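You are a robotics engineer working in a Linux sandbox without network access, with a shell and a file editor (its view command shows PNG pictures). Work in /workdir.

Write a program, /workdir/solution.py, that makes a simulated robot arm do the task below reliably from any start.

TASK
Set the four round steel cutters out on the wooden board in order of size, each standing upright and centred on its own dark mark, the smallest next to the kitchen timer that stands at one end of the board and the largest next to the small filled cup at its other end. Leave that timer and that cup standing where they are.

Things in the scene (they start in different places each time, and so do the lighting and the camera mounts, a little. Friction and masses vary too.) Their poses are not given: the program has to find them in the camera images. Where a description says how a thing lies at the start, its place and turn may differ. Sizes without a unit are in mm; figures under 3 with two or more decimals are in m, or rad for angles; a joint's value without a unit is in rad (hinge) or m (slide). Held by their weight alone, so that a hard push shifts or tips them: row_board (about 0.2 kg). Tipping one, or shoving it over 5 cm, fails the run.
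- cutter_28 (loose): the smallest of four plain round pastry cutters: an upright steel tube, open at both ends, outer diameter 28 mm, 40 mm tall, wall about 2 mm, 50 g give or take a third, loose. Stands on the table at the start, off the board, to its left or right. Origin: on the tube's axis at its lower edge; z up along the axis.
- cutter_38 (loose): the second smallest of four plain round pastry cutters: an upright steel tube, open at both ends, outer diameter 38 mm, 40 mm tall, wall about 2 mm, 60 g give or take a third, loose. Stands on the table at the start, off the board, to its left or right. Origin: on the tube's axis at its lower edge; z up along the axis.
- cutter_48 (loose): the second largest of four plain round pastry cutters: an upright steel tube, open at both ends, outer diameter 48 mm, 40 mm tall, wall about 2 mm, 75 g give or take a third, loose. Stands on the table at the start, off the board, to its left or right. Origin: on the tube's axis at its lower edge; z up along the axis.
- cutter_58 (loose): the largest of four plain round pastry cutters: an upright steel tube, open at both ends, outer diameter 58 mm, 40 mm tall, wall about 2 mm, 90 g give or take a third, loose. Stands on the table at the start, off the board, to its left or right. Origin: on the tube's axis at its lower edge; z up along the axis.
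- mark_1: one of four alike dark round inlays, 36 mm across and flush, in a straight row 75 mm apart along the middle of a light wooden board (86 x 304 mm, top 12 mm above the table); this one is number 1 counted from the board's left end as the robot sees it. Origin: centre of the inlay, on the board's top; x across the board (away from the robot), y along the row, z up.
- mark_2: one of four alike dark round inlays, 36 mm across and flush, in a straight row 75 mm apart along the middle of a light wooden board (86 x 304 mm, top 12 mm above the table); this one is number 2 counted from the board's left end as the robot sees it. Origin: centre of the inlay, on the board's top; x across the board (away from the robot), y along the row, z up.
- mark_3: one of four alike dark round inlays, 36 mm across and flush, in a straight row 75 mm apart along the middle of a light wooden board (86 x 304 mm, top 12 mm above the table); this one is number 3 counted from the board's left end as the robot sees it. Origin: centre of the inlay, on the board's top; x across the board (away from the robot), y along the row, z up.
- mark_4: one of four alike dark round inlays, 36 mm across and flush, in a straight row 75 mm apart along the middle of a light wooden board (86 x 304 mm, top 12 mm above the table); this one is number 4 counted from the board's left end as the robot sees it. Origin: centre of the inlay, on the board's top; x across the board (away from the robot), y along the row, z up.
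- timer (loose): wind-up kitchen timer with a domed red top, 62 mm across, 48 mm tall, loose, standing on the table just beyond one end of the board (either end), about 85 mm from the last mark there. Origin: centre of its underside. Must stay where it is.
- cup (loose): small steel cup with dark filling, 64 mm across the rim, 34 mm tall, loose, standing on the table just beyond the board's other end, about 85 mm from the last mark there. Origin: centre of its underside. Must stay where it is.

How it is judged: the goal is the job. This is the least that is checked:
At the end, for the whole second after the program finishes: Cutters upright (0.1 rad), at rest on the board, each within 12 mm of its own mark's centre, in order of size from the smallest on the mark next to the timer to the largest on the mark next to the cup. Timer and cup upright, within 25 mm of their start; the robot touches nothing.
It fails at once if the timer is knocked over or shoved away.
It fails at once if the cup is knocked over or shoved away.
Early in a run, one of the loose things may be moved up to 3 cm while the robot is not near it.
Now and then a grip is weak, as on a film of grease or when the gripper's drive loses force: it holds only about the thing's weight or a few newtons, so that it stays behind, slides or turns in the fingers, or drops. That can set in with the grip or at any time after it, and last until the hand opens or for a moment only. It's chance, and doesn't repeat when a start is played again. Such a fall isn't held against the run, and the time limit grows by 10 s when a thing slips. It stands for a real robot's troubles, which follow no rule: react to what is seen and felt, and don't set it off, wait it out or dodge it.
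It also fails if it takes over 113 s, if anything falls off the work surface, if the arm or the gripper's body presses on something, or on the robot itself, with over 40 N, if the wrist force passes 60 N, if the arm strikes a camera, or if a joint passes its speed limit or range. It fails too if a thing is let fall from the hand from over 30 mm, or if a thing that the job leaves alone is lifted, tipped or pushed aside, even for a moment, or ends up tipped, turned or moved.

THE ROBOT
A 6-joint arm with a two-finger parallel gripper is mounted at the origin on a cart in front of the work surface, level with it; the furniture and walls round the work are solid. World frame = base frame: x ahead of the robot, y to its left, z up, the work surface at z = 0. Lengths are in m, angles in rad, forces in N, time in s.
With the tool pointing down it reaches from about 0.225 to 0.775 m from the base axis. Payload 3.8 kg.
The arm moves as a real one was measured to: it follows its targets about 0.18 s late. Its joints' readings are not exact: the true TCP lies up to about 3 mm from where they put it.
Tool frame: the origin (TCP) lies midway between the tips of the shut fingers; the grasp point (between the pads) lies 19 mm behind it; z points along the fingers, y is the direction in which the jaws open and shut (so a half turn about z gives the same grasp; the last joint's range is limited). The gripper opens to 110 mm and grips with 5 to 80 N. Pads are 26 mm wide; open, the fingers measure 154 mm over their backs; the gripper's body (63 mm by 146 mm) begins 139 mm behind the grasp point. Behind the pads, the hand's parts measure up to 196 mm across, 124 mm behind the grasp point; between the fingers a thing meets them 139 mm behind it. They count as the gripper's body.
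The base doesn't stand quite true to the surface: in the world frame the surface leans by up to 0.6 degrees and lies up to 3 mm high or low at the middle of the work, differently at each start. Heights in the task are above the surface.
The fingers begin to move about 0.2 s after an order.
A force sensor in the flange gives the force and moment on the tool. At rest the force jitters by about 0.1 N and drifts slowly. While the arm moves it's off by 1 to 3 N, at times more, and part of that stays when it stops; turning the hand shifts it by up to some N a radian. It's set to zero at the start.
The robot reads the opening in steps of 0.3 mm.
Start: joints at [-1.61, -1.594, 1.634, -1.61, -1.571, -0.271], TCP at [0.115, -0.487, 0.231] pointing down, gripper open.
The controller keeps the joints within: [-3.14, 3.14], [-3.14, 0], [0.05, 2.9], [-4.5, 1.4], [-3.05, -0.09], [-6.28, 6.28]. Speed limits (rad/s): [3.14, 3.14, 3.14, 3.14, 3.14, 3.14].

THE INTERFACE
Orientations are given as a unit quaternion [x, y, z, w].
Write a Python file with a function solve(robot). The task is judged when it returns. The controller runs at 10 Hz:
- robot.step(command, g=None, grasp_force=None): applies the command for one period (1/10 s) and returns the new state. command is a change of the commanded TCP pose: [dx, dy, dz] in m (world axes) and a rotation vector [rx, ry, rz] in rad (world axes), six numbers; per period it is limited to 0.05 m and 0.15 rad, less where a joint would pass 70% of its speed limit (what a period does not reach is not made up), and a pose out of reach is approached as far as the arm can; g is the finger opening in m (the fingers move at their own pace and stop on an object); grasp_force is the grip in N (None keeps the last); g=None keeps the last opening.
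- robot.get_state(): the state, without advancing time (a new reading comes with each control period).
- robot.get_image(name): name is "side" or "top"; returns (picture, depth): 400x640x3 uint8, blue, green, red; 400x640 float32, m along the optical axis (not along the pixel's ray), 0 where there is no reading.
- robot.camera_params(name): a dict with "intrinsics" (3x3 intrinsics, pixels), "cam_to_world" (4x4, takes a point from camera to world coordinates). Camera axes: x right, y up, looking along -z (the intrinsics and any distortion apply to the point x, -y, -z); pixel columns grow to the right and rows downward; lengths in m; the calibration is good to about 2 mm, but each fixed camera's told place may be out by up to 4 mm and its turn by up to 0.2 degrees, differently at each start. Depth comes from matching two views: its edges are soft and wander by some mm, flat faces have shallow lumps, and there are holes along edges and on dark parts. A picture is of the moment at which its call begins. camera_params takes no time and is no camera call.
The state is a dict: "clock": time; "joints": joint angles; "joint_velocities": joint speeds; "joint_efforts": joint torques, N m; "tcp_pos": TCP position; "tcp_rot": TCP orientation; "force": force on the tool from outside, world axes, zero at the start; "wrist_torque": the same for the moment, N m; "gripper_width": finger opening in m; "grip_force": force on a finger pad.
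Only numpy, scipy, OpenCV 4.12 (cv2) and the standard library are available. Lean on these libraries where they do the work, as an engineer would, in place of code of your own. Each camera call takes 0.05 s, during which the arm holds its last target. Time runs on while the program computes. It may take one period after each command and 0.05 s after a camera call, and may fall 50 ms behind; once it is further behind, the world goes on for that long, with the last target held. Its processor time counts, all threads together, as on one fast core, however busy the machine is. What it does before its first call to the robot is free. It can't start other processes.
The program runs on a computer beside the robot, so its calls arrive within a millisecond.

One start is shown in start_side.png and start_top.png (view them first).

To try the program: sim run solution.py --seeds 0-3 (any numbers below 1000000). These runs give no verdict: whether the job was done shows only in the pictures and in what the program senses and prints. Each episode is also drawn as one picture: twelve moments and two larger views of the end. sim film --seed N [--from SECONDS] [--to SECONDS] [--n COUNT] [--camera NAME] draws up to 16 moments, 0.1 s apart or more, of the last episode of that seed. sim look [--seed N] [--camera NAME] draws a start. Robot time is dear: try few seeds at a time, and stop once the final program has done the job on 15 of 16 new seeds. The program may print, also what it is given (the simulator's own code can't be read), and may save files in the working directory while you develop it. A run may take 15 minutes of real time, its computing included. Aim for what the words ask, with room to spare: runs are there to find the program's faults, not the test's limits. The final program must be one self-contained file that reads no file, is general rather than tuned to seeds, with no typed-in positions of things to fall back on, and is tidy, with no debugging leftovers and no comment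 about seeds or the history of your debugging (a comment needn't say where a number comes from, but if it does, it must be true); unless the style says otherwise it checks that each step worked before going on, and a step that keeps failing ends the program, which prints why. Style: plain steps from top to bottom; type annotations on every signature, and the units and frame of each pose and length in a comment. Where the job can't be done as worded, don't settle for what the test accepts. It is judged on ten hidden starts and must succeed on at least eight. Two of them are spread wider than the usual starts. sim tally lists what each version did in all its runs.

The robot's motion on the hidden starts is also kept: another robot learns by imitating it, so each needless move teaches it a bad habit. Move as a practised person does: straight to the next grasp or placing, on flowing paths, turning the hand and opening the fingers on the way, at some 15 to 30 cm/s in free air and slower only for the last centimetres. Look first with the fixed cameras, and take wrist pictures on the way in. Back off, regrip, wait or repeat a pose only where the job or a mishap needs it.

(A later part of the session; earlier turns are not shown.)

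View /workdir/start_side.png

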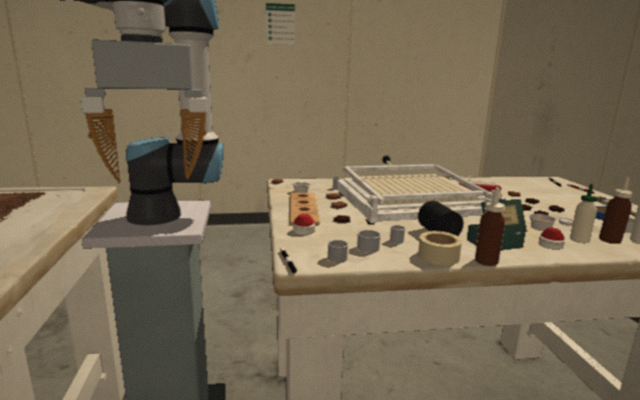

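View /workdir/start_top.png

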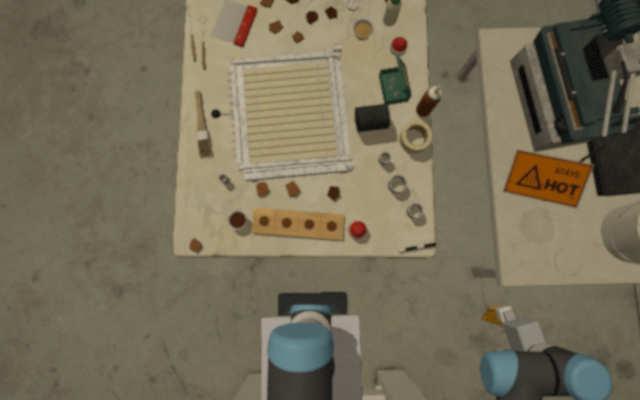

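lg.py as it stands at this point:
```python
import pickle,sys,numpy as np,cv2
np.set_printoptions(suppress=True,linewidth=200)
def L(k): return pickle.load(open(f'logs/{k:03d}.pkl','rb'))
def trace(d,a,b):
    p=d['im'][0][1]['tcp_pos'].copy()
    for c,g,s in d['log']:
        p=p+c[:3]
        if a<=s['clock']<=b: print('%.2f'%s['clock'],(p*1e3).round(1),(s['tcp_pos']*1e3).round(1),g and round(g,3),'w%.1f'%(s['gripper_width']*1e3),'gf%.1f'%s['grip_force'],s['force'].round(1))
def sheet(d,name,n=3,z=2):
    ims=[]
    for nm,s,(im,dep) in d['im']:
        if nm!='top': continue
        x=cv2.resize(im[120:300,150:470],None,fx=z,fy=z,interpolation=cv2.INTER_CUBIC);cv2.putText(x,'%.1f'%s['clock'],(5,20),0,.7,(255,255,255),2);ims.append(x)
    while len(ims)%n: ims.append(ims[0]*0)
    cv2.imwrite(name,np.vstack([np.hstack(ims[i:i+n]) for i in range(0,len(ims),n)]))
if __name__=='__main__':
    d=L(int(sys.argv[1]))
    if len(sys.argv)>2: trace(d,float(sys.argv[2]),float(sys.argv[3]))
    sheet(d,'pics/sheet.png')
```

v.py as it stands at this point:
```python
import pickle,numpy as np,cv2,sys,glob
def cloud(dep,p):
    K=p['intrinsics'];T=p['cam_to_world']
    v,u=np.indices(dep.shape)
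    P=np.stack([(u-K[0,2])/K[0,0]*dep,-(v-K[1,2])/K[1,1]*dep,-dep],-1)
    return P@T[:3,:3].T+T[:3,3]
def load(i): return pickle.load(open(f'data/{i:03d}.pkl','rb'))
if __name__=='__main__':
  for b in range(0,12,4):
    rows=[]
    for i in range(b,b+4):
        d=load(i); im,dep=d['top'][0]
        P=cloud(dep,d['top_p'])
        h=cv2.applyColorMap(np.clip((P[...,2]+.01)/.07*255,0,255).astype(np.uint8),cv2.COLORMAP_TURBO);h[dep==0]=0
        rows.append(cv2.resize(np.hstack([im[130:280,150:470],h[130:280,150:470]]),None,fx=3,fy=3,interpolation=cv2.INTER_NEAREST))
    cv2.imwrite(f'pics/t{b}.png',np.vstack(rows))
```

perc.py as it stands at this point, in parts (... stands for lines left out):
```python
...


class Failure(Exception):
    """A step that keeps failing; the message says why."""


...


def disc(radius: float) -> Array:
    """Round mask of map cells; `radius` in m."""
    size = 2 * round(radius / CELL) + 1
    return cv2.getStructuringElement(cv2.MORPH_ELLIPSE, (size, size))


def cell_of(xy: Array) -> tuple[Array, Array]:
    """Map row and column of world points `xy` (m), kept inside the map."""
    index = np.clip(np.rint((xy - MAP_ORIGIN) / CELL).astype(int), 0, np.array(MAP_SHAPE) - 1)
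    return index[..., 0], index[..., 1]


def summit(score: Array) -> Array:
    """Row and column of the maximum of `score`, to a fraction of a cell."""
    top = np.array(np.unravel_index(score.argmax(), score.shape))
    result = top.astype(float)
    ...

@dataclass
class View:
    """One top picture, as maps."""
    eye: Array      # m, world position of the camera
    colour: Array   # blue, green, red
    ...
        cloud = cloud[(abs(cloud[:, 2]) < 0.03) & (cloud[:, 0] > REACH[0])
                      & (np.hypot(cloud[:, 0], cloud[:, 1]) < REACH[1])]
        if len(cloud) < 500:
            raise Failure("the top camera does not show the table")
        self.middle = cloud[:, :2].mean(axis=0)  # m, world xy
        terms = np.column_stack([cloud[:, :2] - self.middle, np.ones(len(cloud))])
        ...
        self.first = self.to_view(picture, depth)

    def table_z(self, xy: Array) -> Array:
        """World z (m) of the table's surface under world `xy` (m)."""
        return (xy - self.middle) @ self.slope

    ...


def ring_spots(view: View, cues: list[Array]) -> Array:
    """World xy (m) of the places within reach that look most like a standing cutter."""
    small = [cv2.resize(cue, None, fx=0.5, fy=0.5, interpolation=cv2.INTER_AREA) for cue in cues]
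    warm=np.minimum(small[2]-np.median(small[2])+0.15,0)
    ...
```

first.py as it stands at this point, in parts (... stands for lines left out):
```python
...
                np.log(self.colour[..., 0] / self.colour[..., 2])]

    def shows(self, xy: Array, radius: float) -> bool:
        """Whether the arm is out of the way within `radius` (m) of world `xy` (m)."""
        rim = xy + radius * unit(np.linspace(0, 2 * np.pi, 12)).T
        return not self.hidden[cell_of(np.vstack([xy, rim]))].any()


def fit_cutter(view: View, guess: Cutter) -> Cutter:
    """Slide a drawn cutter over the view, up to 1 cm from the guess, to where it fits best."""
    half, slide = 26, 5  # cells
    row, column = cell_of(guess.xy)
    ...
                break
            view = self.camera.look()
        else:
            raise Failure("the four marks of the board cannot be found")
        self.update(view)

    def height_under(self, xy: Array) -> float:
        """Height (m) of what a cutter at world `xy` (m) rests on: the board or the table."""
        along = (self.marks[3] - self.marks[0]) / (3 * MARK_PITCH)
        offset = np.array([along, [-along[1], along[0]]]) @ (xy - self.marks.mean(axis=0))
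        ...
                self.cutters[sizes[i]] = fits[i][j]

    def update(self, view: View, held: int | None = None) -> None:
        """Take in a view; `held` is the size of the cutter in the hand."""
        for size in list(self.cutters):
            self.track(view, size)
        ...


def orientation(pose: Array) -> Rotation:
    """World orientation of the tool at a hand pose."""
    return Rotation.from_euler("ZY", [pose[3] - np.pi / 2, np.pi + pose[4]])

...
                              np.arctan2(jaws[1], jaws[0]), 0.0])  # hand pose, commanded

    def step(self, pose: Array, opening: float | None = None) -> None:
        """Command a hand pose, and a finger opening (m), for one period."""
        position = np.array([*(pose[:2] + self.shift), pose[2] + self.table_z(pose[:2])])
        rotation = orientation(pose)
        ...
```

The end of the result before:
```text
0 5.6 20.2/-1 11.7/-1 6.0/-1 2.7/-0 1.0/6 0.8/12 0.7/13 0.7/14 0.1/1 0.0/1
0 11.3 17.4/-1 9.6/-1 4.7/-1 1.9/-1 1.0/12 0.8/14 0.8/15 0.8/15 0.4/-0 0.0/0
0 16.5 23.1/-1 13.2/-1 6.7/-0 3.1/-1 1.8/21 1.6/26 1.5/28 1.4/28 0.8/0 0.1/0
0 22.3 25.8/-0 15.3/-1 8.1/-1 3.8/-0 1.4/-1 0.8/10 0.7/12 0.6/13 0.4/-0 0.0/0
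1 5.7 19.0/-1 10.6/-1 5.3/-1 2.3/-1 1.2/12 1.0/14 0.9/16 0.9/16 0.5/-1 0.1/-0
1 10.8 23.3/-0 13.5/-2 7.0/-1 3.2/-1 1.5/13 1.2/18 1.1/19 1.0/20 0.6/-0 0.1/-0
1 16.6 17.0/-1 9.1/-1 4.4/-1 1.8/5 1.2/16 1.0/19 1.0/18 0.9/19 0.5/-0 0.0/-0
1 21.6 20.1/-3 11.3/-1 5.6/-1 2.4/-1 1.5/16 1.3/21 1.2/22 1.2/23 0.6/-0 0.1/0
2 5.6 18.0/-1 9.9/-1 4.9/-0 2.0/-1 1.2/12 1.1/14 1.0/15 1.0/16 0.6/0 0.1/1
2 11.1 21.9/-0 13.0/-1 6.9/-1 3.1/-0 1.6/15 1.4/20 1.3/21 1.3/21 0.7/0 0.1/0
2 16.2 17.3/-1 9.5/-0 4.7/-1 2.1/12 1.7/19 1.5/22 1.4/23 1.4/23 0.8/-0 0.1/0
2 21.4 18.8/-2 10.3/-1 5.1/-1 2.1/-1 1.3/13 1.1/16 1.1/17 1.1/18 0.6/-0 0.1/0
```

```bash
cd /workdir; cat > solution.py <<'E'
"""Set four round cutters on the marks of a board, smallest by the timer, largest by the cup.

The steps, from top to bottom: read the top camera, find the marks, find the cutters, plan a
grasp and a placing, plan the path, move, and (in `solve`) repeat until every cutter has been
seen standing on its mark.

Units and frames: lengths in m, angles in rad, forces in N, times in s. An "xy" is in the world
frame. A "height" is measured up from the table's surface. A "yaw" is an angle about world z,
from world x. A "hand pose" is [x, y, height, yaw, tilt]: the TCP's world xy and height, the yaw
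of the line along which the jaws open, and the turn about that line away from pointing down.
"""
from __future__ import annotations

import itertools
from collections import Counter
from dataclasses import dataclass, replace
from functools import cached_property
from typing import Any, Iterator

import cv2
import numpy as np
from scipy import ndimage
from scipy.optimize import linear_sum_assignment
from scipy.spatial import ConvexHull
from scipy.spatial.transform import Rotation

cv2.setNumThreads(1)
Array = np.ndarray

# The things.
DIAMETERS = (0.028, 0.038, 0.048, 0.058)  # m; a cutter's "size" is its index here
CUTTER_HEIGHT = 0.040                     # m
CUTTER_WALL = 0.002                       # m
BOARD_TOP = 0.012                         # m, height
BOARD_HALF = np.array([0.152, 0.043])     # m, half the board's length and width
MARK_RADIUS = 0.018                       # m
MARK_PITCH = 0.075                        # m
END_GAP = 0.085                           # m, from the last mark to the timer or the cup

# The robot.
PERIOD = 0.1                              # s
REACH = (0.225, 0.775)                    # m from the base axis, tool pointing down
WRIST = 0.34                              # m, from the TCP back to the wrist's centre
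PAD_HALF = 0.013                          # m, half the width of a pad

# The top picture is resampled to a map: rows run along world x and columns along world y.
CELL = 0.002                              # m
MAP_ORIGIN = np.array([0.22, -0.60])      # m, world xy of the first cell
MAP_SHAPE = (330, 600)                    # cells
MAP_HEIGHT = 0.020                        # m, height of the plane the map is drawn on
MAP_XY = MAP_ORIGIN + CELL * np.moveaxis(np.indices(MAP_SHAPE), 0, -1)  # m, world xy of each cell
IN_REACH = np.linalg.norm(MAP_XY, axis=2) < REACH[1]
ARM_HEIGHT = 0.20                         # m, whatever is higher than this is the arm
FAIR_MATCH, GOOD_MATCH = 1.2, 2.5         # scores of `fit_cutter`

# The handling.
FREE_SPEED = 0.28                         # m/s
LIFT_SPEED = 0.16                         # m/s, straight up or down beside a cutter
TOUCH_SPEED = 0.06                        # m/s, over the last centimetre
TURN_SPEED = 1.1                          # rad/s
ROUNDING = 0.3                            # s, over which a change of velocity is spread
HEADROOM = 0.027                          # m, over whatever the hand or its load passes
TILTED_HEIGHT = 0.15                      # m, height at which a tilted hand travels
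TIP_HEIGHT = 0.011                        # m, of the fingertips above a standing cutter's foot
FINGER_GAP = 0.013                        # m, between a cutter and each open finger
GRIP_FORCE = 12.0                         # N
BUMP_FORCE = 12.0                         # N, well above the force sensor's error in motion
CENTRED = 0.007                           # m, a cutter seen further from its mark is set again
MAX_TRIES = 6                             # per cutter


class Failure(Exception):
    """A step that keeps failing; the message says why."""


def unit(yaw: float | Array) -> Array:
    """Horizontal unit vector (world xy) at `yaw` (rad)."""
    return np.array([np.cos(yaw), np.sin(yaw)])


def name_of(size: int) -> str:
    """What to call the cutter of this size in a message."""
    return f"the {1000 * DIAMETERS[size]:.0f} mm cutter"


# ---------------------------------------------------------------------------------------------
# Step 1: turn top pictures into maps.

def disc(radius: float) -> Array:
    """Round mask of map cells; `radius` in m."""
    width = 2 * round(radius / CELL) + 1
    return cv2.getStructuringElement(cv2.MORPH_ELLIPSE, (width, width))


def cell_of(xy: Array) -> tuple[Array, Array]:
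    """Map row and column of world points `xy` (m), kept inside the map."""
    index = np.clip(np.rint((xy - MAP_ORIGIN) / CELL).astype(int), 0, np.array(MAP_SHAPE) - 1)
    return index[..., 0], index[..., 1]


def peaks(score: Array, spacing: float, count: int) -> Array:
    """World xy (m) of the `count` highest positive local maxima of a map, `spacing` (m) apart."""
    width = 2 * round(spacing / CELL) + 1
    found = np.argwhere((score > 0) & (score == cv2.dilate(score, np.ones((width, width), np.uint8))))
    return MAP_ORIGIN + CELL * found[np.argsort(-score[found[:, 0], found[:, 1]])[:count]]


def summit(score: Array) -> Array:
    """Row and column of the maximum of `score`, to a fraction of a cell."""
    top = np.array(np.unravel_index(score.argmax(), score.shape))
    result = top.astype(float)
    for axis, line in enumerate((score[:, top[1]], score[top[0]])):
        if 0 < top[axis] < len(line) - 1:
            before, at, after = line[top[axis] - 1:top[axis] + 2]
            result[axis] += 0.5 * (after - before) / (2 * at - before - after + 1e-9)
    return result


@dataclass
class View:
    """One top picture, as maps."""
    eye: Array     # m, world position of the camera
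    colour: Array  # blue, green, red
    height: Array  # m; 0 beside the table
    bare: Array    # True where the bare table shows
    hidden: Array  # True where the arm is in the way
    points: Array  # m, world xy and height of points on everything that stands up from the table

    @cached_property
    def darkness(self) -> Array:
        """Map of the negative logarithm of the brightness."""
        return -np.log(self.colour @ np.ones(3, np.float32))

    def shows(self, xy: Array, radius: float) -> bool:
        """Whether the arm is out of the way within `radius` (m) of world `xy` (m)."""
        rim = xy + radius * unit(np.linspace(0, 2 * np.pi, 12)).T
        return not self.hidden[cell_of(np.vstack([xy, rim]))].any()


class TopCamera:
    """Takes views. Its first picture fixes the plane of the table."""

    def __init__(self, robot: Any) -> None:
        self.robot = robot
        params = robot.camera_params("top")
        self.eye = params["cam_to_world"][:3, 3]  # m, world
        to_pixel = params["intrinsics"] @ np.diag([1, -1, -1]) @ params["cam_to_world"][:3, :3].T
        picture, depth = robot.get_image("top")
        rows, columns = np.indices(depth.shape)
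        pixels = np.dstack([columns, rows, np.ones(depth.shape)])
        self.rays = (pixels @ np.linalg.inv(to_pixel).T).astype(np.float32)  # world, per m of depth

        # The depth gives the table's slope well but its level only to about a centimetre, so
        # the surface is taken to pass through z = 0 at the middle of the work.
        cloud = self.eye + (self.rays * depth[..., None])[::2, ::2].reshape(-1, 3)  # m, world
        cloud = cloud[(abs(cloud[:, 2]) < 0.03) & (cloud[:, 0] > REACH[0])
                      & (np.hypot(cloud[:, 0], cloud[:, 1]) < REACH[1])]
        if len(cloud) < 500:
            raise Failure("the top camera does not show the table")
        self.middle = cloud[:, :2].mean(axis=0)  # m, world xy
        terms = np.column_stack([cloud[:, :2] - self.middle, np.ones(len(cloud))])
        plane = np.array([0.0, 0.0, np.median(cloud[:, 2])])  # slopes along x and y, level in m
        for band in (0.010, 0.007, 0.005, 0.005, 0.005):  # m
            flat = abs(terms @ plane - cloud[:, 2]) < band
            plane = np.linalg.lstsq(terms[flat], cloud[flat, 2], rcond=None)[0]
        self.slope = plane[:2]
        self.rays *= self.eye[2] / (self.eye[2] - plane[2])

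        seen_at = (np.dstack([MAP_XY, self.table_z(MAP_XY) + MAP_HEIGHT]) - self.eye) @ to_pixel.T
        self.lookup = (seen_at[..., :2] / seen_at[..., 2:]).astype(np.float32)  # pixel of each cell
        self.first = self.to_view(picture, depth)

    def table_z(self, xy: Array) -> Array:
        """World z (m) of the table's surface under world `xy` (m)."""
        return (xy - self.middle) @ self.slope

    def on_map(self, points: Array) -> Array:
        """World xy (m) at which world `points` (m) appear on the map."""
        rays = points - self.eye
        return self.eye[:2] + rays[..., :2] * (MAP_HEIGHT - self.eye[2]) / rays[..., 2:]

    def to_map(self, image: Array) -> Array:
        """Resample an image of the camera to the map."""
        return cv2.remap(image.astype(np.float32), self.lookup, None, cv2.INTER_LINEAR,
                         borderMode=cv2.BORDER_REPLICATE)

    def to_view(self, picture: Array, depth: Array) -> View:
        """Make a view of a picture and its depth (m)."""
        cloud = self.eye.astype(np.float32) + self.rays * depth[..., None]  # m, world
        height = (cloud[..., 2] - self.table_z(cloud[..., :2])).astype(np.float32)  # m
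        known = depth > 0
        arm = (known & (height > ARM_HEIGHT)).astype(np.uint8)
        arm = cv2.dilate(cv2.erode(arm, np.ones((3, 3), np.uint8)), np.ones((9, 9), np.uint8))
        level = cv2.medianBlur(height, 3)
        raised = known & (arm == 0) & (level > 0.007) & (abs(level - height) < 0.01)
        points = np.column_stack([cloud[raised][:, :2], level[raised]])
        height = np.where(known & (height > -0.01), height, 0)
        filled = cv2.blur(height, (3, 3)) / (cv2.blur(known.astype(np.float32), (3, 3)) + 1e-3)

        # The fingers are too low to be told by their height: blank the map round the tool's axis.
        state = self.robot.get_state()
        tool = state["tcp_pos"] + Rotation.from_quat(state["tcp_rot"]).apply([[0, 0, 0], [0, 0, -ARM_HEIGHT]])
        tip, body = np.rint((self.on_map(tool) - MAP_ORIGIN) / CELL).astype(int)[:, ::-1].tolist()
        hidden = (self.to_map(arm) > 0).astype(np.uint8)
        cv2.line(hidden, tip, body, 1, round((state["gripper_width"] + 0.06) / CELL))
        return View(self.eye, self.to_map(picture) + 1, self.to_map(np.where(known, height, filled)),
                    self.to_map(abs(level) < 0.008) > 0.5, hidden > 0, points)

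    def look(self) -> View:
        """Take a view."""
        return self.to_view(*self.robot.get_image("top"))


# ---------------------------------------------------------------------------------------------
# Step 2: find the marks.

def find_marks(view: View) -> Array | None:
    """World xy (m) of the four bare marks, from the timer's end to the cup's, if they all show."""
    # A mark is a dark disc, flush with surroundings that are as high as the board.
    outer = disc(MARK_RADIUS + 0.012).astype(np.float32)
    inner = disc(MARK_RADIUS).astype(np.float32)
    inner = np.pad(inner, (len(outer) - len(inner)) // 2)
    inner, ring = inner / inner.sum(), (outer - inner) / (outer - inner).sum()
    contrast = cv2.filter2D(view.darkness, -1, inner - ring)
    around = cv2.filter2D(view.height, -1, ring)  # m
    flush = (abs(around - BOARD_TOP) < 0.007) & (abs(cv2.blur(view.height, (9, 9)) - around) < 0.007)
    spots = peaks(np.where(flush & IN_REACH & (contrast > 0.15), contrast, 0), 0.03, 12)

    # Four of them stand in a straight row at the right pitch.
    steps = MARK_PITCH * (np.arange(4) - 1.5)  # m along the row
    row, least_gap = None, 0.004               # m
    for one_end, other_end in itertools.combinations(spots, 2):
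        along = (other_end - one_end) / np.linalg.norm(other_end - one_end)
        ideal = (one_end + other_end) / 2 + np.outer(steps, along)
        gaps = np.linalg.norm(ideal[:, None] - spots, axis=2)
        if gaps.min(axis=1).max() < least_gap:
            row, least_gap = spots[gaps.argmin(axis=1)], gaps.min(axis=1).max()
    if row is None:
        return None
    row = np.array([xy + CELL * (summit(contrast[i - 2:i + 3, j - 2:j + 3]) - 2)
                    for xy, i, j in zip(row, *cell_of(row))])
    row += (row - view.eye[:2]) * (MAP_HEIGHT - BOARD_TOP) / (view.eye[2] - MAP_HEIGHT)
    along = steps @ row / np.linalg.norm(steps @ row)
    row = row.mean(axis=0) + np.outer(steps, along)

    # The timer's red top tells which end is which.
    redness = cv2.blur(view.colour[..., 2] - view.colour[..., 1], (11, 11))
    reddest = cv2.dilate(redness, np.ones((25, 25), np.uint8))
    first, last = reddest[cell_of(np.array([row[0] - END_GAP * along, row[3] + END_GAP * along]))]
    return row if first > last else row[::-1]


# ---------------------------------------------------------------------------------------------
# Step 3: find the cutters and keep track of them.

@dataclass
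class Cutter:
    """A cutter, where the top camera places it."""
    size: int
    xy: Array                  # m, world xy of its centre
    base: float                # m, height of what it rests on
    axis: float | None = None  # rad, yaw of its axis if it lies on its side
    score: float = 0.0         # how well the picture matches it; 0 if not seen there yet

    @property
    def extent(self) -> float:
        """Radius (m) of the ground it covers."""
        radius = DIAMETERS[self.size] / 2
        return radius if self.axis is None else float(np.hypot(radius, CUTTER_HEIGHT / 2))

    @property
    def rise(self) -> float:
        """How far (m) it stands up from what it rests on."""
        return CUTTER_HEIGHT if self.axis is None else DIAMETERS[self.size]


def draw_cutter(cutter: Cutter, eye: Array, half: int) -> tuple[list[Array], Array]:
    """How a cutter shows on the map from `eye` (m, world), `half` cells to each side of its
    centre: its height (m), silhouette and shine, and the mask of its near surroundings."""
    fine = 3
    radius = DIAMETERS[cutter.size] / 2  # m
    canvas = np.zeros(((2 * half + 1) * fine,) * 2, np.float32)
    circle = (radius - CUTTER_WALL / 2) * unit(np.linspace(0, 2 * np.pi, 24, endpoint=False)).T
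    for rise in np.linspace(0.001, cutter.rise - 0.0002, 14):  # m, level slices from the bottom up
        outline = circle  # m, world axes, from the cutter's centre
        if cutter.axis is not None:
            sides = [CUTTER_HEIGHT / 2, np.sqrt(rise * (2 * radius - rise))]
            outline = (np.array([[1, 1], [1, -1], [-1, -1], [-1, 1]]) * sides
                       @ np.array([unit(cutter.axis), unit(cutter.axis + np.pi / 2)]))
        zoom = (eye[2] - MAP_HEIGHT) / (eye[2] - cutter.base - rise)
        outline = (cutter.xy + outline - eye[:2]) * zoom + eye[:2] - cutter.xy
        corners = np.rint(16 * (outline[:, ::-1] * fine / CELL + (len(canvas) - 1) / 2)).astype(np.int32)
        if cutter.axis is None:
            cv2.polylines(canvas, [corners], True, float(rise), fine, shift=4)
        else:
            cv2.fillConvexPoly(canvas, corners, float(rise), shift=4)
    silhouette = (canvas > 0).astype(np.float32)
    shine = (canvas / cutter.rise) ** 3
    models = [cv2.resize(image, None, fx=1 / fine, fy=1 / fine, interpolation=cv2.INTER_AREA)
              for image in (canvas, silhouette, shine)]
    mask = cv2.dilate(ndimage.binary_fill_holes(models[1] > 0.2).astype(np.uint8), disc(0.007))
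    return [cv2.GaussianBlur(model, (0, 0), 1.5) for model in models], mask > 0


def fit_cutter(view: View, guess: Cutter) -> Cutter:
    """Slide a drawn cutter over the view, up to 1 cm from the guess, to where it fits best."""
    half, slide = 26, 5  # cells
    row, column = cell_of(guess.xy)
    centre = MAP_XY[row, column]  # m, world xy
    models, mask = draw_cutter(replace(guess, xy=centre), view.eye, half)
    height, darkness, colour = (cv2.getRectSubPix(image, (2 * (half + slide) + 1,) * 2, (float(column), float(row)))
                                for image in (view.height, view.darkness, view.colour))
    # Steel is bluer than its ground; this cue is blind to shadows and to the marks.
    blueness = colour[..., 0] - colour[..., 2] * np.median((colour[..., 0] / colour[..., 2])[10:-10, 10:-10])
    matches = []
    for cue, model in zip((np.minimum(height, 0.075), darkness, blueness), models):
        windows = np.lib.stride_tricks.sliding_window_view(cue, mask.shape)[:, :, mask]
        windows = windows - windows.mean(axis=2, keepdims=True)
        pattern = model[mask] - model[mask].mean()
        matches.append(windows @ pattern / (np.linalg.norm(windows, axis=2) * np.linalg.norm(pattern) + 1e-9))
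    # Each cue counts by how well it fits, so shadows or glare that spoil one leave the others.
    score = -np.log(1 - np.clip(matches, 0, 0.98) ** 2).sum(axis=0)
    raised, _, blue = (match.flat[score.argmax()] for match in matches)
    return replace(guess, xy=centre + CELL * (summit(score) - slide),
                   score=float(score.max()) if raised > 0.2 and blue > -0.4 else 0.0)


def fit_lying(view: View, guess: Cutter) -> Cutter:
    """Like `fit_cutter`, for a cutter on its side whose axis may point any way."""
    for turns in (np.arange(0, 180, 20), np.arange(-10, 11, 5)):  # degrees
        fits = [fit_cutter(view, replace(guess, axis=(guess.axis or 0.0) + turn)) for turn in np.radians(turns)]
        guess = max(fits, key=lambda fit: fit.score)
    return guess


def ring_spots(view: View) -> Array:
    """World xy (m) of the places within reach that look most like a standing cutter."""
    height, darkness, colour = (cv2.resize(image, None, fx=0.5, fy=0.5, interpolation=cv2.INTER_AREA)
                                for image in (view.height, view.darkness, view.colour))
    coolness = np.log(colour[..., 0] / colour[..., 2])
    steel = np.minimum(height, CUTTER_HEIGHT) / 0.02 + darkness / 0.8 + coolness / 0.3
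    from_centre = 2 * CELL * np.hypot(*(np.indices((23, 23)) - 11))  # m
    score = np.zeros_like(steel)
    for diameter in DIAMETERS:
        bands = [np.exp(-0.5 * ((from_centre - diameter / 2 - beyond) / 0.003) ** 2)
                 for beyond in (-0.013, -0.001, 0.011)]  # m, outwards from the cutter's outside
        inside, wall, outside = (band / band.sum() for band in bands)
        grey = cv2.filter2D(coolness, -1, wall - outside) > -0.08
        score = np.maximum(score, grey * cv2.filter2D(steel, -1, wall - (inside + outside) / 2))
    tall = cv2.dilate((cv2.blur(view.height, (5, 5)) > 0.065).astype(np.uint8), disc(0.014)) > 0
    return peaks(cv2.resize(score, MAP_SHAPE[::-1]) * (IN_REACH & ~tall & ~view.hidden), 0.024, 12)


class Scene:
    """What is known of the work: the marks, the cutters and the things in the way."""

    def __init__(self, robot: Any) -> None:
        self.camera = TopCamera(robot)
        view = self.camera.first
        for _ in range(3):
            self.marks = find_marks(view)     # m, world xy, by the size of the cutter due there
            if self.marks is not None:
                break
            view = self.camera.look()
        else:
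            raise Failure("the four marks of the board cannot be found")
        self.cutters: dict[int, Cutter] = {}  # by size; lost ones and the one in the hand are left out
        self.clutter = np.empty((0, 3))       # m, world xy and height of points on the other things
        self.bare = view.bare.copy()          # map of the bare table
        self.update(view)

    def height_under(self, xy: Array) -> float:
        """Height (m) of what a cutter at world `xy` (m) rests on: the board or the table."""
        along = (self.marks[3] - self.marks[0]) / (3 * MARK_PITCH)
        offset = np.array([along, [-along[1], along[0]]]) @ (xy - self.marks.mean(axis=0))  # m, board axes
        return BOARD_TOP if (abs(offset) < BOARD_HALF).all() else 0.0

    def unclaimed(self, spots: Array) -> list[Array]:
        """Those of the world xy `spots` (m) at which no known cutter is."""
        return [xy for xy in spots
                if all(np.linalg.norm(xy - cutter.xy) > cutter.extent + 0.005 for cutter in self.cutters.values())]

    def search(self, view: View, sizes: list[int]) -> None:
        """Look all over the view for the cutters of these sizes, standing or else lying."""
        spots = self.unclaimed(ring_spots(view))
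        fits = [[fit_cutter(view, Cutter(size, xy, self.height_under(xy))) for xy in spots] for size in sizes]
        for i, j in zip(*linear_sum_assignment([[-fit.score for fit in row] for row in fits])):
            size, best = sizes[i], fits[i][j]
            if best.score < GOOD_MATCH:
                # A fallen cutter is a lump that was not there at first.
                grown = cv2.blur(view.height - self.camera.first.height, (11, 11))  # m
                lumps = peaks(grown * (IN_REACH & ~view.hidden & (grown > 0.008)), 0.03, 6)
                lying = [fit_lying(view, Cutter(size, xy, self.height_under(xy))) for xy in self.unclaimed(lumps)]
                best = max([best] + lying, key=lambda fit: fit.score)
            if best.score > FAIR_MATCH and view.shows(best.xy, best.extent + 0.005):
                self.cutters[size] = best

    def update(self, view: View, held: int | None = None) -> None:
        """Take in a view; `held` is the size of the cutter in the hand."""
        for size, known in list(self.cutters.items()):
            if view.shows(known.xy, known.extent + 0.008):
                self.cutters[size] = seen = fit_cutter(view, known)
                if seen.score < max(FAIR_MATCH, 0.5 * known.score) or abs(seen.xy - known.xy).max() > 0.008:
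                    del self.cutters[size]
        missing = [size for size in range(4) if size not in self.cutters and size != held]
        if missing:
            self.search(view, missing)

        unseen = cv2.dilate(view.hidden.astype(np.uint8), np.ones((11, 11), np.uint8)) > 0
        fresh = view.points[(view.points[:, 0] > MAP_ORIGIN[0]) & ~unseen[cell_of(view.points[:, :2])]
                            & (np.hypot(view.points[:, 0], view.points[:, 1]) < REACH[1] + 0.2)]
        self.clutter = np.vstack([self.clutter[unseen[cell_of(self.clutter[:, :2])]], fresh])
        for cutter in self.cutters.values():
            its_own = np.linalg.norm(self.clutter[:, :2] - cutter.xy, axis=1) < cutter.extent + 0.009
            self.clutter = self.clutter[~its_own]
        self.bare[~unseen] = view.bare[~unseen]

    def obstacles(self, but: int | None = None) -> Array:
        """World xy and height (m) of points on top of all things but the cutter of size `but`."""
        circle = unit(np.linspace(0, 2 * np.pi, 24)).T
        rims = [np.column_stack([cutter.xy + cutter.extent * circle, np.full(len(circle), cutter.base + cutter.rise)])
                for size, cutter in self.cutters.items() if size != but]
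        return np.vstack([self.clutter, *rims])

    def free_spots(self, near: Array) -> list[Array]:
        """World xy (m) of roomy places on the bare table, the nearest to world xy `near` (m) first."""
        bare = cv2.medianBlur(self.bare.astype(np.uint8), 5)
        room = CELL * cv2.distanceTransform(np.pad(bare, 1), cv2.DIST_L2, 5)[1:-1, 1:-1]  # m
        easy = np.linalg.norm(MAP_XY, axis=2) < REACH[1] - 0.1
        spots = peaks(room * (easy & (room > 0.045)), 0.03, 8)
        return sorted(self.unclaimed(spots), key=lambda xy: np.linalg.norm(xy - near))

    def is_set(self, size: int) -> bool:
        """Whether this cutter stands on its mark, as far as is known."""
        cutter = self.cutters.get(size)
        return cutter is not None and cutter.axis is None and np.linalg.norm(cutter.xy - self.marks[size]) < CENTRED

    def is_blocked(self, size: int) -> bool:
        """Whether another cutter is in the way of this one's place on the board."""
        return any(np.linalg.norm(other.xy - self.marks[size]) < other.extent + DIAMETERS[size] / 2 + 0.006
                   for other in self.cutters.values() if other.size != size)


# ---------------------------------------------------------------------------------------------
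# Step 4: choose the next cutter, and how to take it and put it down.

@dataclass
class Transfer:
    """One pick and place."""
    cutter: Cutter   # before
    result: Cutter   # after
    pick: Array      # hand pose
    place: Array     # hand pose
    width: float     # m, of the cutter between the pads
    opening: float   # m, of the fingers before the grip and after it


def orientation(pose: Array) -> Rotation:
    """World orientation of the tool at a hand pose."""
    return Rotation.from_euler("ZY", [pose[3] - np.pi / 2, np.pi + pose[4]])


def clearance(pose: Array, opening: float, obstacles: Array, ground: float) -> float:
    """Least distance (m) from the hand, at a hand pose and open by `opening` (m), to those
    `obstacles` (m, world xy and height) that rise above the height `ground` (m)."""
    radius = 0.13 if pose[4] == 0 else 0.40  # m
    near = (obstacles[:, 2] > ground + 0.007) & (np.hypot(*(obstacles[:, :2] - pose[:2]).T) < radius)
    local = orientation(pose).inv().apply(obstacles[near] - pose[:3])  # m, tool frame
    local[:, :2] = abs(local[:, :2])
    # Half thickness, half width and front end of the fingertips, the fingers, the body and the wrist.
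    parts = np.array([[PAD_HALF, opening / 2 + 0.014, 0.0], [0.015, opening / 2 + 0.024, -0.045],
                      [0.034, 0.098, -0.140], [0.060, 0.098, -0.220]])  # m, tool frame
    return float(np.linalg.norm(np.maximum(local[:, None] - parts, 0), axis=2).min(initial=1.0))


def within_reach(start: Array, goal: Array) -> bool:
    """Whether the wrist stays well inside the arm's reach between two hand poses, however tilted."""
    wrists = [pose[:3] - orientation(pose).apply([0, 0, WRIST]) for pose in np.linspace(start, goal, 7)]  # m, world
    return all(0.33 < np.hypot(wrist[0], wrist[1]) < REACH[1] - 0.02 for wrist in wrists)


def next_cutter(scene: Scene, hand: Array) -> Cutter | None:
    """The cutter to move next from the hand pose `hand`, if one is known to need it."""
    todo = [size for size, cutter in scene.cutters.items() if cutter.score > 0 and not scene.is_set(size)]
    strays = [size for size in todo if scene.cutters[size].base > 0 or scene.cutters[size].axis is not None]

    def effort(order: tuple[int, ...]) -> float:
        """Length (m) of the tour, with some added for each set cutter that has to be climbed over."""
        stops = [hand[:2]] + [xy for size in order for xy in (scene.cutters[size].xy, scene.marks[size])]
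        climbs = sum((scene.marks[early] - scene.marks[late]) @ (scene.cutters[late].xy - scene.marks[late]) > 0
                     for early, late in itertools.combinations(order, 2))
        return np.linalg.norm(np.diff(stops, axis=0), axis=1).sum() + 0.04 * climbs

    return scene.cutters[min(itertools.permutations(strays or todo), key=effort)[0]] if todo else None


def plan_standing(scene: Scene, cutter: Cutter, hand: Array) -> Transfer:
    """Take a standing cutter from above to its mark (or aside, if another is in the way there),
    with the jaws clear of other things and turned little from the hand pose `hand`."""
    result = Cutter(cutter.size, scene.marks[cutter.size], BOARD_TOP)
    if scene.is_blocked(cutter.size):
        spots = scene.free_spots(cutter.xy)
        if not spots:
            raise Failure(f"the mark of {name_of(cutter.size)} is blocked and the table has no free place")
        result = Cutter(cutter.size, spots[0], 0.0)
    width = DIAMETERS[cutter.size]
    yaws = np.radians(np.arange(-100, 101, 10))
    obstacles = scene.obstacles(but=cutter.size)
    # In a tight spot the grasp is higher up, and then narrower too.
    for tip, gap in ((TIP_HEIGHT, FINGER_GAP), (2 * TIP_HEIGHT, FINGER_GAP), (2 * TIP_HEIGHT, FINGER_GAP / 2)):  # m
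        poses, rooms = [], []
        for end in (cutter, result):
            near = obstacles[np.hypot(*(obstacles[:, :2] - end.xy).T) < 0.13]
            poses.append([np.array([*end.xy, end.base + tip, yaw, 0.0]) for yaw in yaws])
            rooms.append(np.array([clearance(pose, width + 2 * gap, near, end.base) for pose in poses[-1]]))
        if min(rooms[0].max(), rooms[1].max()) > 0.4 * gap:
            crowding = 10 * np.maximum(1 - np.array(rooms) / 0.02, 0) ** 2
            cost = (crowding[0] + 0.5 * abs(yaws - hand[3]))[:, None] + crowding[1] + abs(yaws[:, None] - yaws)
            i, j = np.unravel_index(cost.argmin(), cost.shape)
            return Transfer(cutter, result, poses[0][i], poses[1][j], width, width + 2 * gap)
    raise Failure(f"there is no room for the fingers round {name_of(cutter.size)} or its mark")


def plan_lying(scene: Scene, cutter: Cutter) -> Transfer:
    """Stand a fallen cutter up on the table: grasp it with the hand leaning one way along its
    axis and put it down leaning the other way. Without room for that, move it into the open."""
    diameter = DIAMETERS[cutter.size]
    obstacles = scene.obstacles(but=cutter.size)[::2]
    spots = scene.free_spots(cutter.xy)
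    centre = np.array([*cutter.xy, cutter.base + diameter / 2])  # m, world xy and height
    across = cutter.axis % np.pi - np.pi / 2  # rad, yaw of jaws that close on its round side
    along = across - np.copysign(np.pi / 2, across)  # rad, yaw of jaws that close on its ends

    opening = diameter + 2 * FINGER_GAP
    for tilt in np.radians([45, -45, 30, -30]):
        tip = max(diameter / 2 - 0.008, 0.007 + PAD_HALF * abs(np.sin(tilt)))  # m, above the cutter's ground
        pick = np.array([*cutter.xy, cutter.base + tip, across, tilt])
        if not within_reach(pick, pick) or clearance(pick, opening, obstacles, cutter.base) < 0.006:
            continue
        grip = orientation(pick).inv().apply(pick[:3] - centre)  # m, tool frame, from the cutter's centre to the TCP
        for turn, spot in itertools.product(np.radians([0, 30, -30, 60, -60, 90, -90, 135, -135, 180]), spots):
            place = np.array([*spot, CUTTER_HEIGHT / 2, across + turn, tilt - np.copysign(np.pi / 2, tilt)])
            place[:3] += orientation(place).apply(grip)
            if within_reach(pick, place) and clearance(place, opening, obstacles, 0.0) > 0.015:
                return Transfer(cutter, Cutter(cutter.size, spot, 0.0), pick, place, diameter, opening)

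    tip = max(diameter / 2 - 0.012, 0.007)  # m, above the cutter's ground
    for gap, (yaw, width) in itertools.product((FINGER_GAP, FINGER_GAP / 2), ((across, diameter), (along, CUTTER_HEIGHT))):
        pick = np.array([*cutter.xy, cutter.base + tip, yaw, 0.0])
        if clearance(pick, width + 2 * gap, obstacles, cutter.base) < 0.003:
            continue
        for spot in spots:
            # With its axis square to the line from the base, the hand can lean along it either way.
            axis = np.arctan2(spot[1], spot[0]) - np.copysign(np.pi / 2, spot[1])
            place = np.array([*spot, tip, axis if yaw == along else np.arctan2(spot[1], spot[0]), 0.0])
            if clearance(place, width + 2 * gap, obstacles, 0.0) > 0.006:
                return Transfer(cutter, Cutter(cutter.size, spot, 0.0, axis), pick, place, width, width + 2 * gap)
    raise Failure(f"{name_of(cutter.size)} has fallen over where the hand cannot get at it")


class Aim:
    """Learns, from where cutters end up, how far the camera's places are from the arm's."""

    def __init__(self) -> None:
        self.shift = np.zeros(5)  # m in x and y, added to a hand pose planned from the camera
        self.pending: dict[int, tuple[Array, Array]] = {}
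        self.terms = [0.7 * np.eye(2)]  # these first equations hold the estimate near zero
        self.values = [np.zeros(2)]     # m

    def note(self, move: Transfer, pick_shift: Array) -> None:
        """Remember a placing on a mark, whose grasp was made with `pick_shift` (m, hand pose)."""
        # Closing the jaws centres a cutter between them, but leaves its error along the pads.
        kept = np.outer(unit(move.place[3] + np.pi / 2), unit(move.pick[3] + np.pi / 2))
        aimed_at = move.result.xy + self.shift[:2] - kept @ pick_shift[:2]  # m, world xy
        self.pending[move.cutter.size] = (np.eye(2) - kept, aimed_at)

    def learn(self, scene: Scene) -> None:
        """Use those placings whose outcome has now been seen."""
        for size in list(self.pending):
            cutter = scene.cutters.get(size)
            if cutter is None or cutter.score > 0:
                terms, aimed_at = self.pending.pop(size)
                if cutter is not None and cutter.axis is None and np.linalg.norm(aimed_at - cutter.xy) < 0.014:
                    self.terms.append(terms)
                    self.values.append(aimed_at - cutter.xy)
        self.shift[:2] = np.linalg.lstsq(np.vstack(self.terms), np.concatenate(self.values), rcond=None)[0]


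# ---------------------------------------------------------------------------------------------
# Step 5: plan the path.

def arch(start: Array, goal: Array, obstacles: Array, half: tuple[float, float], hang: float) -> Array:
    """Hand poses of a low arch from above the hand pose `start` to above `goal`, for a hand and
    load that reach `half` (m, along and across the jaws) to the sides and `hang` (m) below the
    TCP. The arch is straight unless a slight bend saves climbing over something tall."""
    share = np.linspace(0, 1, 25)
    line = start + np.outer(share, goal - start)
    if start[4] or goal[4]:
        line[:, 2] = TILTED_HEIGHT
        return line
    way = goal[:2] - start[:2]
    sideways = np.array([-way[1], way[0]]) / (np.linalg.norm(way) + 1e-9)
    obstacles = obstacles[(obstacles[:, 2] > BOARD_TOP)
                          & (abs(obstacles[:, :2] - line[12, :2]) < abs(way) / 2 + 0.15).all(axis=1)]
    for bend in (0.0, 0.025, -0.025, 0.05, -0.05, 0.0):  # m; straight after all if no bend helps
        route = line.copy()
        route[:, :2] += np.outer(4 * share * (1 - share) * bend, sideways)
        for pose in route:
            local = (obstacles[:, :2] - pose[:2]) @ np.array([unit(pose[3]), unit(pose[3] + np.pi / 2)]).T
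            below = np.hypot(*np.maximum(abs(local) - half, 0).T) < 0.014
            pose[2] = obstacles[below, 2].max(initial=BOARD_TOP)
        if route[:, 2].max() < 0.075:
            break
    route[:, 2] += hang + HEADROOM
    route[[0, -1], 2] = np.maximum(route[[0, -1], 2], [start[2], goal[2]])
    hull = ConvexHull(np.vstack([np.column_stack([share, route[:, 2]]), [[0, -1], [1, -1]]])).vertices
    top = np.sort(hull[hull < len(share)])
    route[:, 2] = np.interp(share, share[top], route[top, 2])
    return route


def flow(start: Array, route: Array, goal: Array) -> list[Array]:
    """Hand poses, one per period, from `start` up to the hand poses `route`, along them and down
    to `goal`: quick in free air, slower beside a cutter, and with the corners rounded."""
    near_goal = goal + [0, 0, min(0.008, route[-1, 2] - goal[2]), 0, 0]
    poses = np.vstack([start, route, near_goal, goal])
    middles = (route[1:, :2] + route[:-1, :2]) / 2
    from_corner = np.full(len(middles), np.inf)  # m, from where the path turns upright
    for end, corner in ((start, route[0]), (goal, route[-1])):
        if corner[2] > end[2] + 0.015:
            from_corner = np.minimum(from_corner, np.linalg.norm(middles - end[:2], axis=1))
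    speeds = [LIFT_SPEED, *np.minimum(0.11 + 4 * from_corner, FREE_SPEED), LIFT_SPEED, TOUCH_SPEED]  # m/s
    moves = np.diff(poses, axis=0)
    spans = np.maximum(np.linalg.norm(moves[:, :3], axis=1) / speeds, np.linalg.norm(moves[:, 3:], axis=1) / TURN_SPEED)
    times = np.concatenate([[0], np.cumsum(spans + 1e-6)])  # s
    delays = np.linspace(0, ROUNDING, 16)  # s
    return [np.array([np.interp(now - delays, times, column).mean() for column in poses.T])
            for now in np.arange(PERIOD, times[-1] + ROUNDING - 0.3 * PERIOD, PERIOD)] + [goal]


# ---------------------------------------------------------------------------------------------
# Step 6: move.

class Arm:
    """Commands hand poses and keeps the robot's latest state."""

    def __init__(self, robot: Any, camera: TopCamera) -> None:
        self.robot = robot
        self.camera = camera
        self.state = robot.get_state()
        self.position = np.array(self.state["tcp_pos"])            # m, world, as commanded
        self.rotation = Rotation.from_quat(self.state["tcp_rot"])  # world, as commanded
        jaws = self.rotation.apply([0, 1, 0])
        self.pose = np.array([*self.position[:2], self.height, np.arctan2(jaws[1], jaws[0]), 0.0])  # as commanded
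        self.rest_force = np.array(self.state["force"])            # N, world, at the start of the latest path

    @property
    def height(self) -> float:
        """Measured height (m) of the TCP."""
        return float(self.state["tcp_pos"][2] - self.camera.table_z(self.state["tcp_pos"][:2]))

    @property
    def bumped(self) -> bool:
        """Whether the hand or its load presses on something."""
        return bool(np.linalg.norm(self.state["force"] - self.rest_force) > BUMP_FORCE)

    def spans(self, width: float) -> bool:
        """Whether the fingers stand as they do when pressing on a thing `width` (m) wide."""
        return -0.007 < self.state["gripper_width"] - width < 0.003

    def step(self, pose: Array, opening: float | None = None) -> None:
        """Command a hand pose, and a finger opening (m), for one period."""
        position = np.array([*pose[:2], pose[2] + self.camera.table_z(pose[:2])])  # m, world
        rotation = orientation(pose)
        change = np.concatenate([position - self.position, (rotation * self.rotation.inv()).as_rotvec()])
        self.state = self.robot.step(change, g=opening, grasp_force=GRIP_FORCE)
        self.pose, self.position, self.rotation = pose, position, rotation

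    def path(self, route: Array, goal: Array, within: float) -> Iterator[Array]:
        """Hand poses to command on the way along `route` to the hand pose `goal`, until the arm,
        which lags behind, is `within` (m) of it."""
        self.rest_force = np.array(self.state["force"])
        yield from flow(self.pose, route, goal)
        for _ in range(10):
            if np.linalg.norm(self.state["tcp_pos"] - self.position) < within:
                return
            yield goal
        raise Failure(f"the arm cannot get to {np.round(self.position, 3)}")

    def recoil(self) -> None:
        """Take the pressure off at once after a bump from above."""
        clear = self.height + 0.02  # m
        for _ in range(2):
            self.step(self.pose + [0, 0, np.clip(clear - self.pose[2], 0, 0.04), 0, 0])


def reach_for(arm: Arm, scene: Scene, move: Transfer, shift: Array) -> str | None:
    """Bring the open fingers down round the cutter, aiming off by `shift` (m, hand pose).
    Returns what went wrong, if anything."""
    cutter, goal = move.cutter, move.pick + shift
    half = (max(move.opening, arm.state["gripper_width"]) / 2 + 0.015, PAD_HALF)  # m
    route = arch(arm.pose, goal, scene.obstacles(), half, 0.0)
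    in_view = True
    for count, pose in enumerate(arm.path(route, goal, within=0.006)):
        arm.step(pose, move.opening if arm.height > BOARD_TOP + CUTTER_HEIGHT + 0.005 else None)
        if arm.bumped:
            arm.recoil()
            scene.cutters.pop(cutter.size, None)
            return "the fingers bumped into something"

        # Things may have been moved: look once more just before the wrist hides the cutter.
        hand = scene.camera.on_map(np.linspace(pose[:3], pose[:3] + [0, 0, WRIST], 5))  # m, world xy
        if in_view and np.linalg.norm(hand - cutter.xy, axis=1).min() < 0.13:
            in_view = False
            if count > 4:
                scene.update(scene.camera.look())
                now = scene.cutters.get(cutter.size)
                if now is None or np.linalg.norm(now.xy - cutter.xy) > 0.004:
                    return "it was moved"
                if clearance(move.pick, move.opening, scene.obstacles(but=cutter.size), cutter.base) == 0:
                    return "something came in the way"
    return None


def grip(arm: Arm, scene: Scene, move: Transfer) -> str | None:
    """Close the fingers on the cutter. Returns what went wrong, if anything."""
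    arm.step(arm.pose, 0.0)
    del scene.cutters[move.cutter.size]
    scene.update(scene.camera.look(), held=move.cutter.size)
    for _ in range(8):
        arm.step(arm.pose)
        if arm.state["grip_force"] > GRIP_FORCE / 2:
            break
    if arm.spans(move.width):
        return None
    width = arm.state["gripper_width"]  # m
    let_go(arm, move.opening)
    return f"the fingers closed to {1000 * width:.0f} mm"


def carry(arm: Arm, scene: Scene, move: Transfer, shift: Array) -> str | None:
    """Lift the cutter and set it down in its new place, aiming off by `shift` (m, hand pose).
    Returns what went wrong, if anything."""
    goal = move.place + shift
    half = (max(move.width / 2 + 0.012, move.cutter.extent), move.cutter.extent)  # m
    route = arch(arm.pose, goal, scene.obstacles(), half, move.pick[2] - move.cutter.base)
    for pose in arm.path(route, goal, within=0.002):
        arm.step(pose)
        if not arm.spans(move.width):
            return "it slipped out of the fingers"
        if arm.bumped:
            if np.linalg.norm(pose[:2] - goal[:2]) > 0.005:
                raise Failure(f"{name_of(move.cutter.size)} caught on something on its way")
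            break  # it has touched down early, as when it has slid in the fingers
    return None


def let_go(arm: Arm, opening: float) -> None:
    """Open the fingers to `opening` (m) and wait until they are nearly there."""
    for _ in range(15):
        arm.step(arm.pose, opening)
        if arm.state["gripper_width"] > opening - 0.008:
            return
    raise Failure("the fingers do not open")


def back_off(arm: Arm, scene: Scene) -> None:
    """Draw the empty hand up and towards the base, out of the camera's way, and look."""
    x = max(arm.pose[0] - 0.24, REACH[0] + 0.025)  # m, world
    goal = np.array([x, arm.pose[1], 0.11, np.clip(arm.pose[3], -np.pi / 2, np.pi / 2), 0.0])
    route = arch(arm.pose, goal, scene.obstacles(), (arm.state["gripper_width"] / 2 + 0.015, PAD_HALF), 0.0)
    route[:, 2] = np.maximum(route[:, 2], BOARD_TOP + max(DIAMETERS) + 0.015)  # clear of a lost cutter too
    for pose in arm.path(route, route[-1], within=0.01):
        arm.step(pose)
        if arm.bumped:
            raise Failure("the hand caught on something while backing off")
    scene.update(scene.camera.look())


def transfer(arm: Arm, scene: Scene, aim: Aim, move: Transfer) -> str | None:
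    """Pick a cutter up and put it down. Returns what went wrong, if anything."""
    pick_shift = aim.shift.copy()
    if trouble := reach_for(arm, scene, move, pick_shift) or grip(arm, scene, move):
        return trouble
    aim.learn(scene)
    if trouble := carry(arm, scene, move, aim.shift):
        return trouble
    arm.step(arm.pose, move.opening)
    scene.cutters[move.cutter.size] = move.result
    scene.update(scene.camera.look())
    let_go(arm, move.opening)
    if move.result.base == BOARD_TOP:
        aim.note(move, pick_shift)
    return None


# ---------------------------------------------------------------------------------------------
# Step 7: repeat until the job is seen to be done.

def set_out_cutters(robot: Any) -> None:
    """Do the job, or raise Failure."""
    scene = Scene(robot)
    arm = Arm(robot, scene.camera)
    aim = Aim()
    tries: Counter[int] = Counter()
    vain_looks = 0
    while not all(scene.is_set(size) and scene.cutters[size].score > 0 for size in range(4)):
        aim.learn(scene)
        cutter = next_cutter(scene, arm.pose)
        if cutter is None:
            vain_looks += 1
            if vain_looks > 3:
                unseen = [size for size in range(4) if size not in scene.cutters or scene.cutters[size].score == 0]
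                raise Failure(" and ".join(map(name_of, unseen)) + " cannot be seen")
            back_off(arm, scene)
            continue
        vain_looks = 0

        move = plan_standing(scene, cutter, arm.pose) if cutter.axis is None else plan_lying(scene, cutter)
        trouble = transfer(arm, scene, aim, move)
        if trouble:
            print(f"{arm.state['clock']:.1f} s, {name_of(cutter.size)}: {trouble}")
        tries[cutter.size] += 1
        if tries[cutter.size] > MAX_TRIES:
            raise Failure(f"{name_of(cutter.size)} is not seen on its mark after {tries[cutter.size]} tries")
        if cutter.size not in scene.cutters or (not trouble and move.result.base != BOARD_TOP):
            back_off(arm, scene)

    misses = [1000 * np.linalg.norm(scene.cutters[size].xy - scene.marks[size]) for size in range(4)]  # mm
    print("Done. Seen off their marks, from the smallest cutter up: " + ", ".join(f"{miss:.1f} mm" for miss in misses))


def solve(robot: Any) -> None:
    """Set the cutters out; if that cannot be done, stop and say why."""
    try:
        set_out_cutters(robot)
    except Failure as failure:
        print(f"Stopped: {failure}.")
E
cat > t6.py <<'E'
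from lg import *
from v import load
import solution as S, time
from solution import *
class R:
    def __init__(s,d): s.d=d;s.k=0
    def camera_params(s,n): return s.d[n+'_p']
    def get_state(s): return s.d['im'][s.k][1] if 'im' in s.d else s.d['state']
    def get_image(s,n): return s.d['im'][s.k][2] if 'im' in s.d else s.d[n][s.k]
if __name__=='__main__':
  for i in range(12):
    r=R(load(i));t=time.time();sc=Scene(r);t=time.time()-t
    o=[];fp=[]
    for k in range(4):
        r.k=k;v=sc.camera.look();sc.update(v);o.append([sc.cutters[s].score if s in sc.cutters else 0 for s in range(4)])
        sp=ring_spots(v)
        fp.append(max([fit_cutter(v,Cutter(s,p,sc.height_under(p))).score for p in sc.unclaimed(sp) for s in range(4)]))
    rank=[int(np.linalg.norm(sp-c.xy,axis=1).argmin()) for c in sc.cutters.values()]
    h=np.array([.115,-.487,.23,.23,0]);t1=time.time();c=next_cutter(sc,h);m=plan_standing(sc,c,h);t1=time.time()-t1
    print(i,'%.2f %.3f'%(t,t1),np.min(o,0).round(1),'fp %.1f'%max(fp),rank,len(sc.clutter),len(sc.free_spots(h[:2])))
  for k in range(3):
    r=R(L(k));sc=Scene(r);r.k=-1;sc.update(sc.camera.look())
    print({s:((1e3*(c.xy-sc.marks[s])).round(1),round(c.score,1),c.axis) for s,c in sc.cutters.items()})
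E
OMP_NUM_THREADS=1 python3 t6.py
```

```text
0 0.39 0.006 [1.6 4.1 4.8 3.8] fp 0.5 [6, 3, 2, 1] 18211 8
1 0.39 0.009 [4.7 3.9 3.6 3.6] fp 0.5 [4, 3, 1, 2] 18672 8
2 0.27 0.009 [3.1 2.8 2.9 2.7] fp 0.7 [4, 3, 2, 1] 17525 8
3 0.31 0.007 [3.  3.7 4.  4.5] fp 0.4 [4, 3, 2, 1] 17994 8
4 0.29 0.007 [3.5 1.9 3.  3.1] fp 0.4 [4, 2, 0, 1] 17430 8
5 0.26 0.007 [3.5 3.  3.1 3.3] fp 0.5 [3, 2, 0, 1] 18455 8
6 0.26 0.007 [2.5 2.8 2.8 2.6] fp 0.4 [4, 1, 2, 0] 17819 8
7 0.26 0.006 [3.9 3.5 3.1 3.8] fp 0.5 [3, 2, 0, 1] 18524 8
8 0.23 0.005 [3.3 3.7 3.6 3. ] fp 0.4 [4, 2, 0, 1] 17693 8
9 0.23 0.005 [2.6 2.9 3.1 2.7] fp 0.5 [3, 1, 0, 2] 17559 8
10 0.20 0.005 [5.  4.  3.  3.6] fp 0.5 [3, 1, 2, 0] 17642 8
11 0.19 0.007 [3.5 2.8 3.5 2.8] fp 0.5 [4, 3, 2, 1] 18544 8
{0: (array([-3. ,  1.9]), 2.7, None), 1: (array([ 0.8, -4.2]), 2.8, None), 2: (array([-2. , -3.4]), 3.0, None), 3: (array([-1.6,  1.2]), 2.1, None)}
{0: (array([ 1.7, -0.4]), 3.7, None), 1: (array([ 3.5, -1.8]), 2.9, None), 2: (array([ 5.2, -0.2]), 3.0, None), 3: (array([-1.1, -0.2]), 1.9, None)}
{0: (array([ 3.9, -1.1]), 3.2, None), 1: (array([ 3. , -3.6]), 3.0, None), 2: (array([ 4. , -0.7]), 2.6, None), 3: (array([ 1.5, -2.2]), 1.8, None)}
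```

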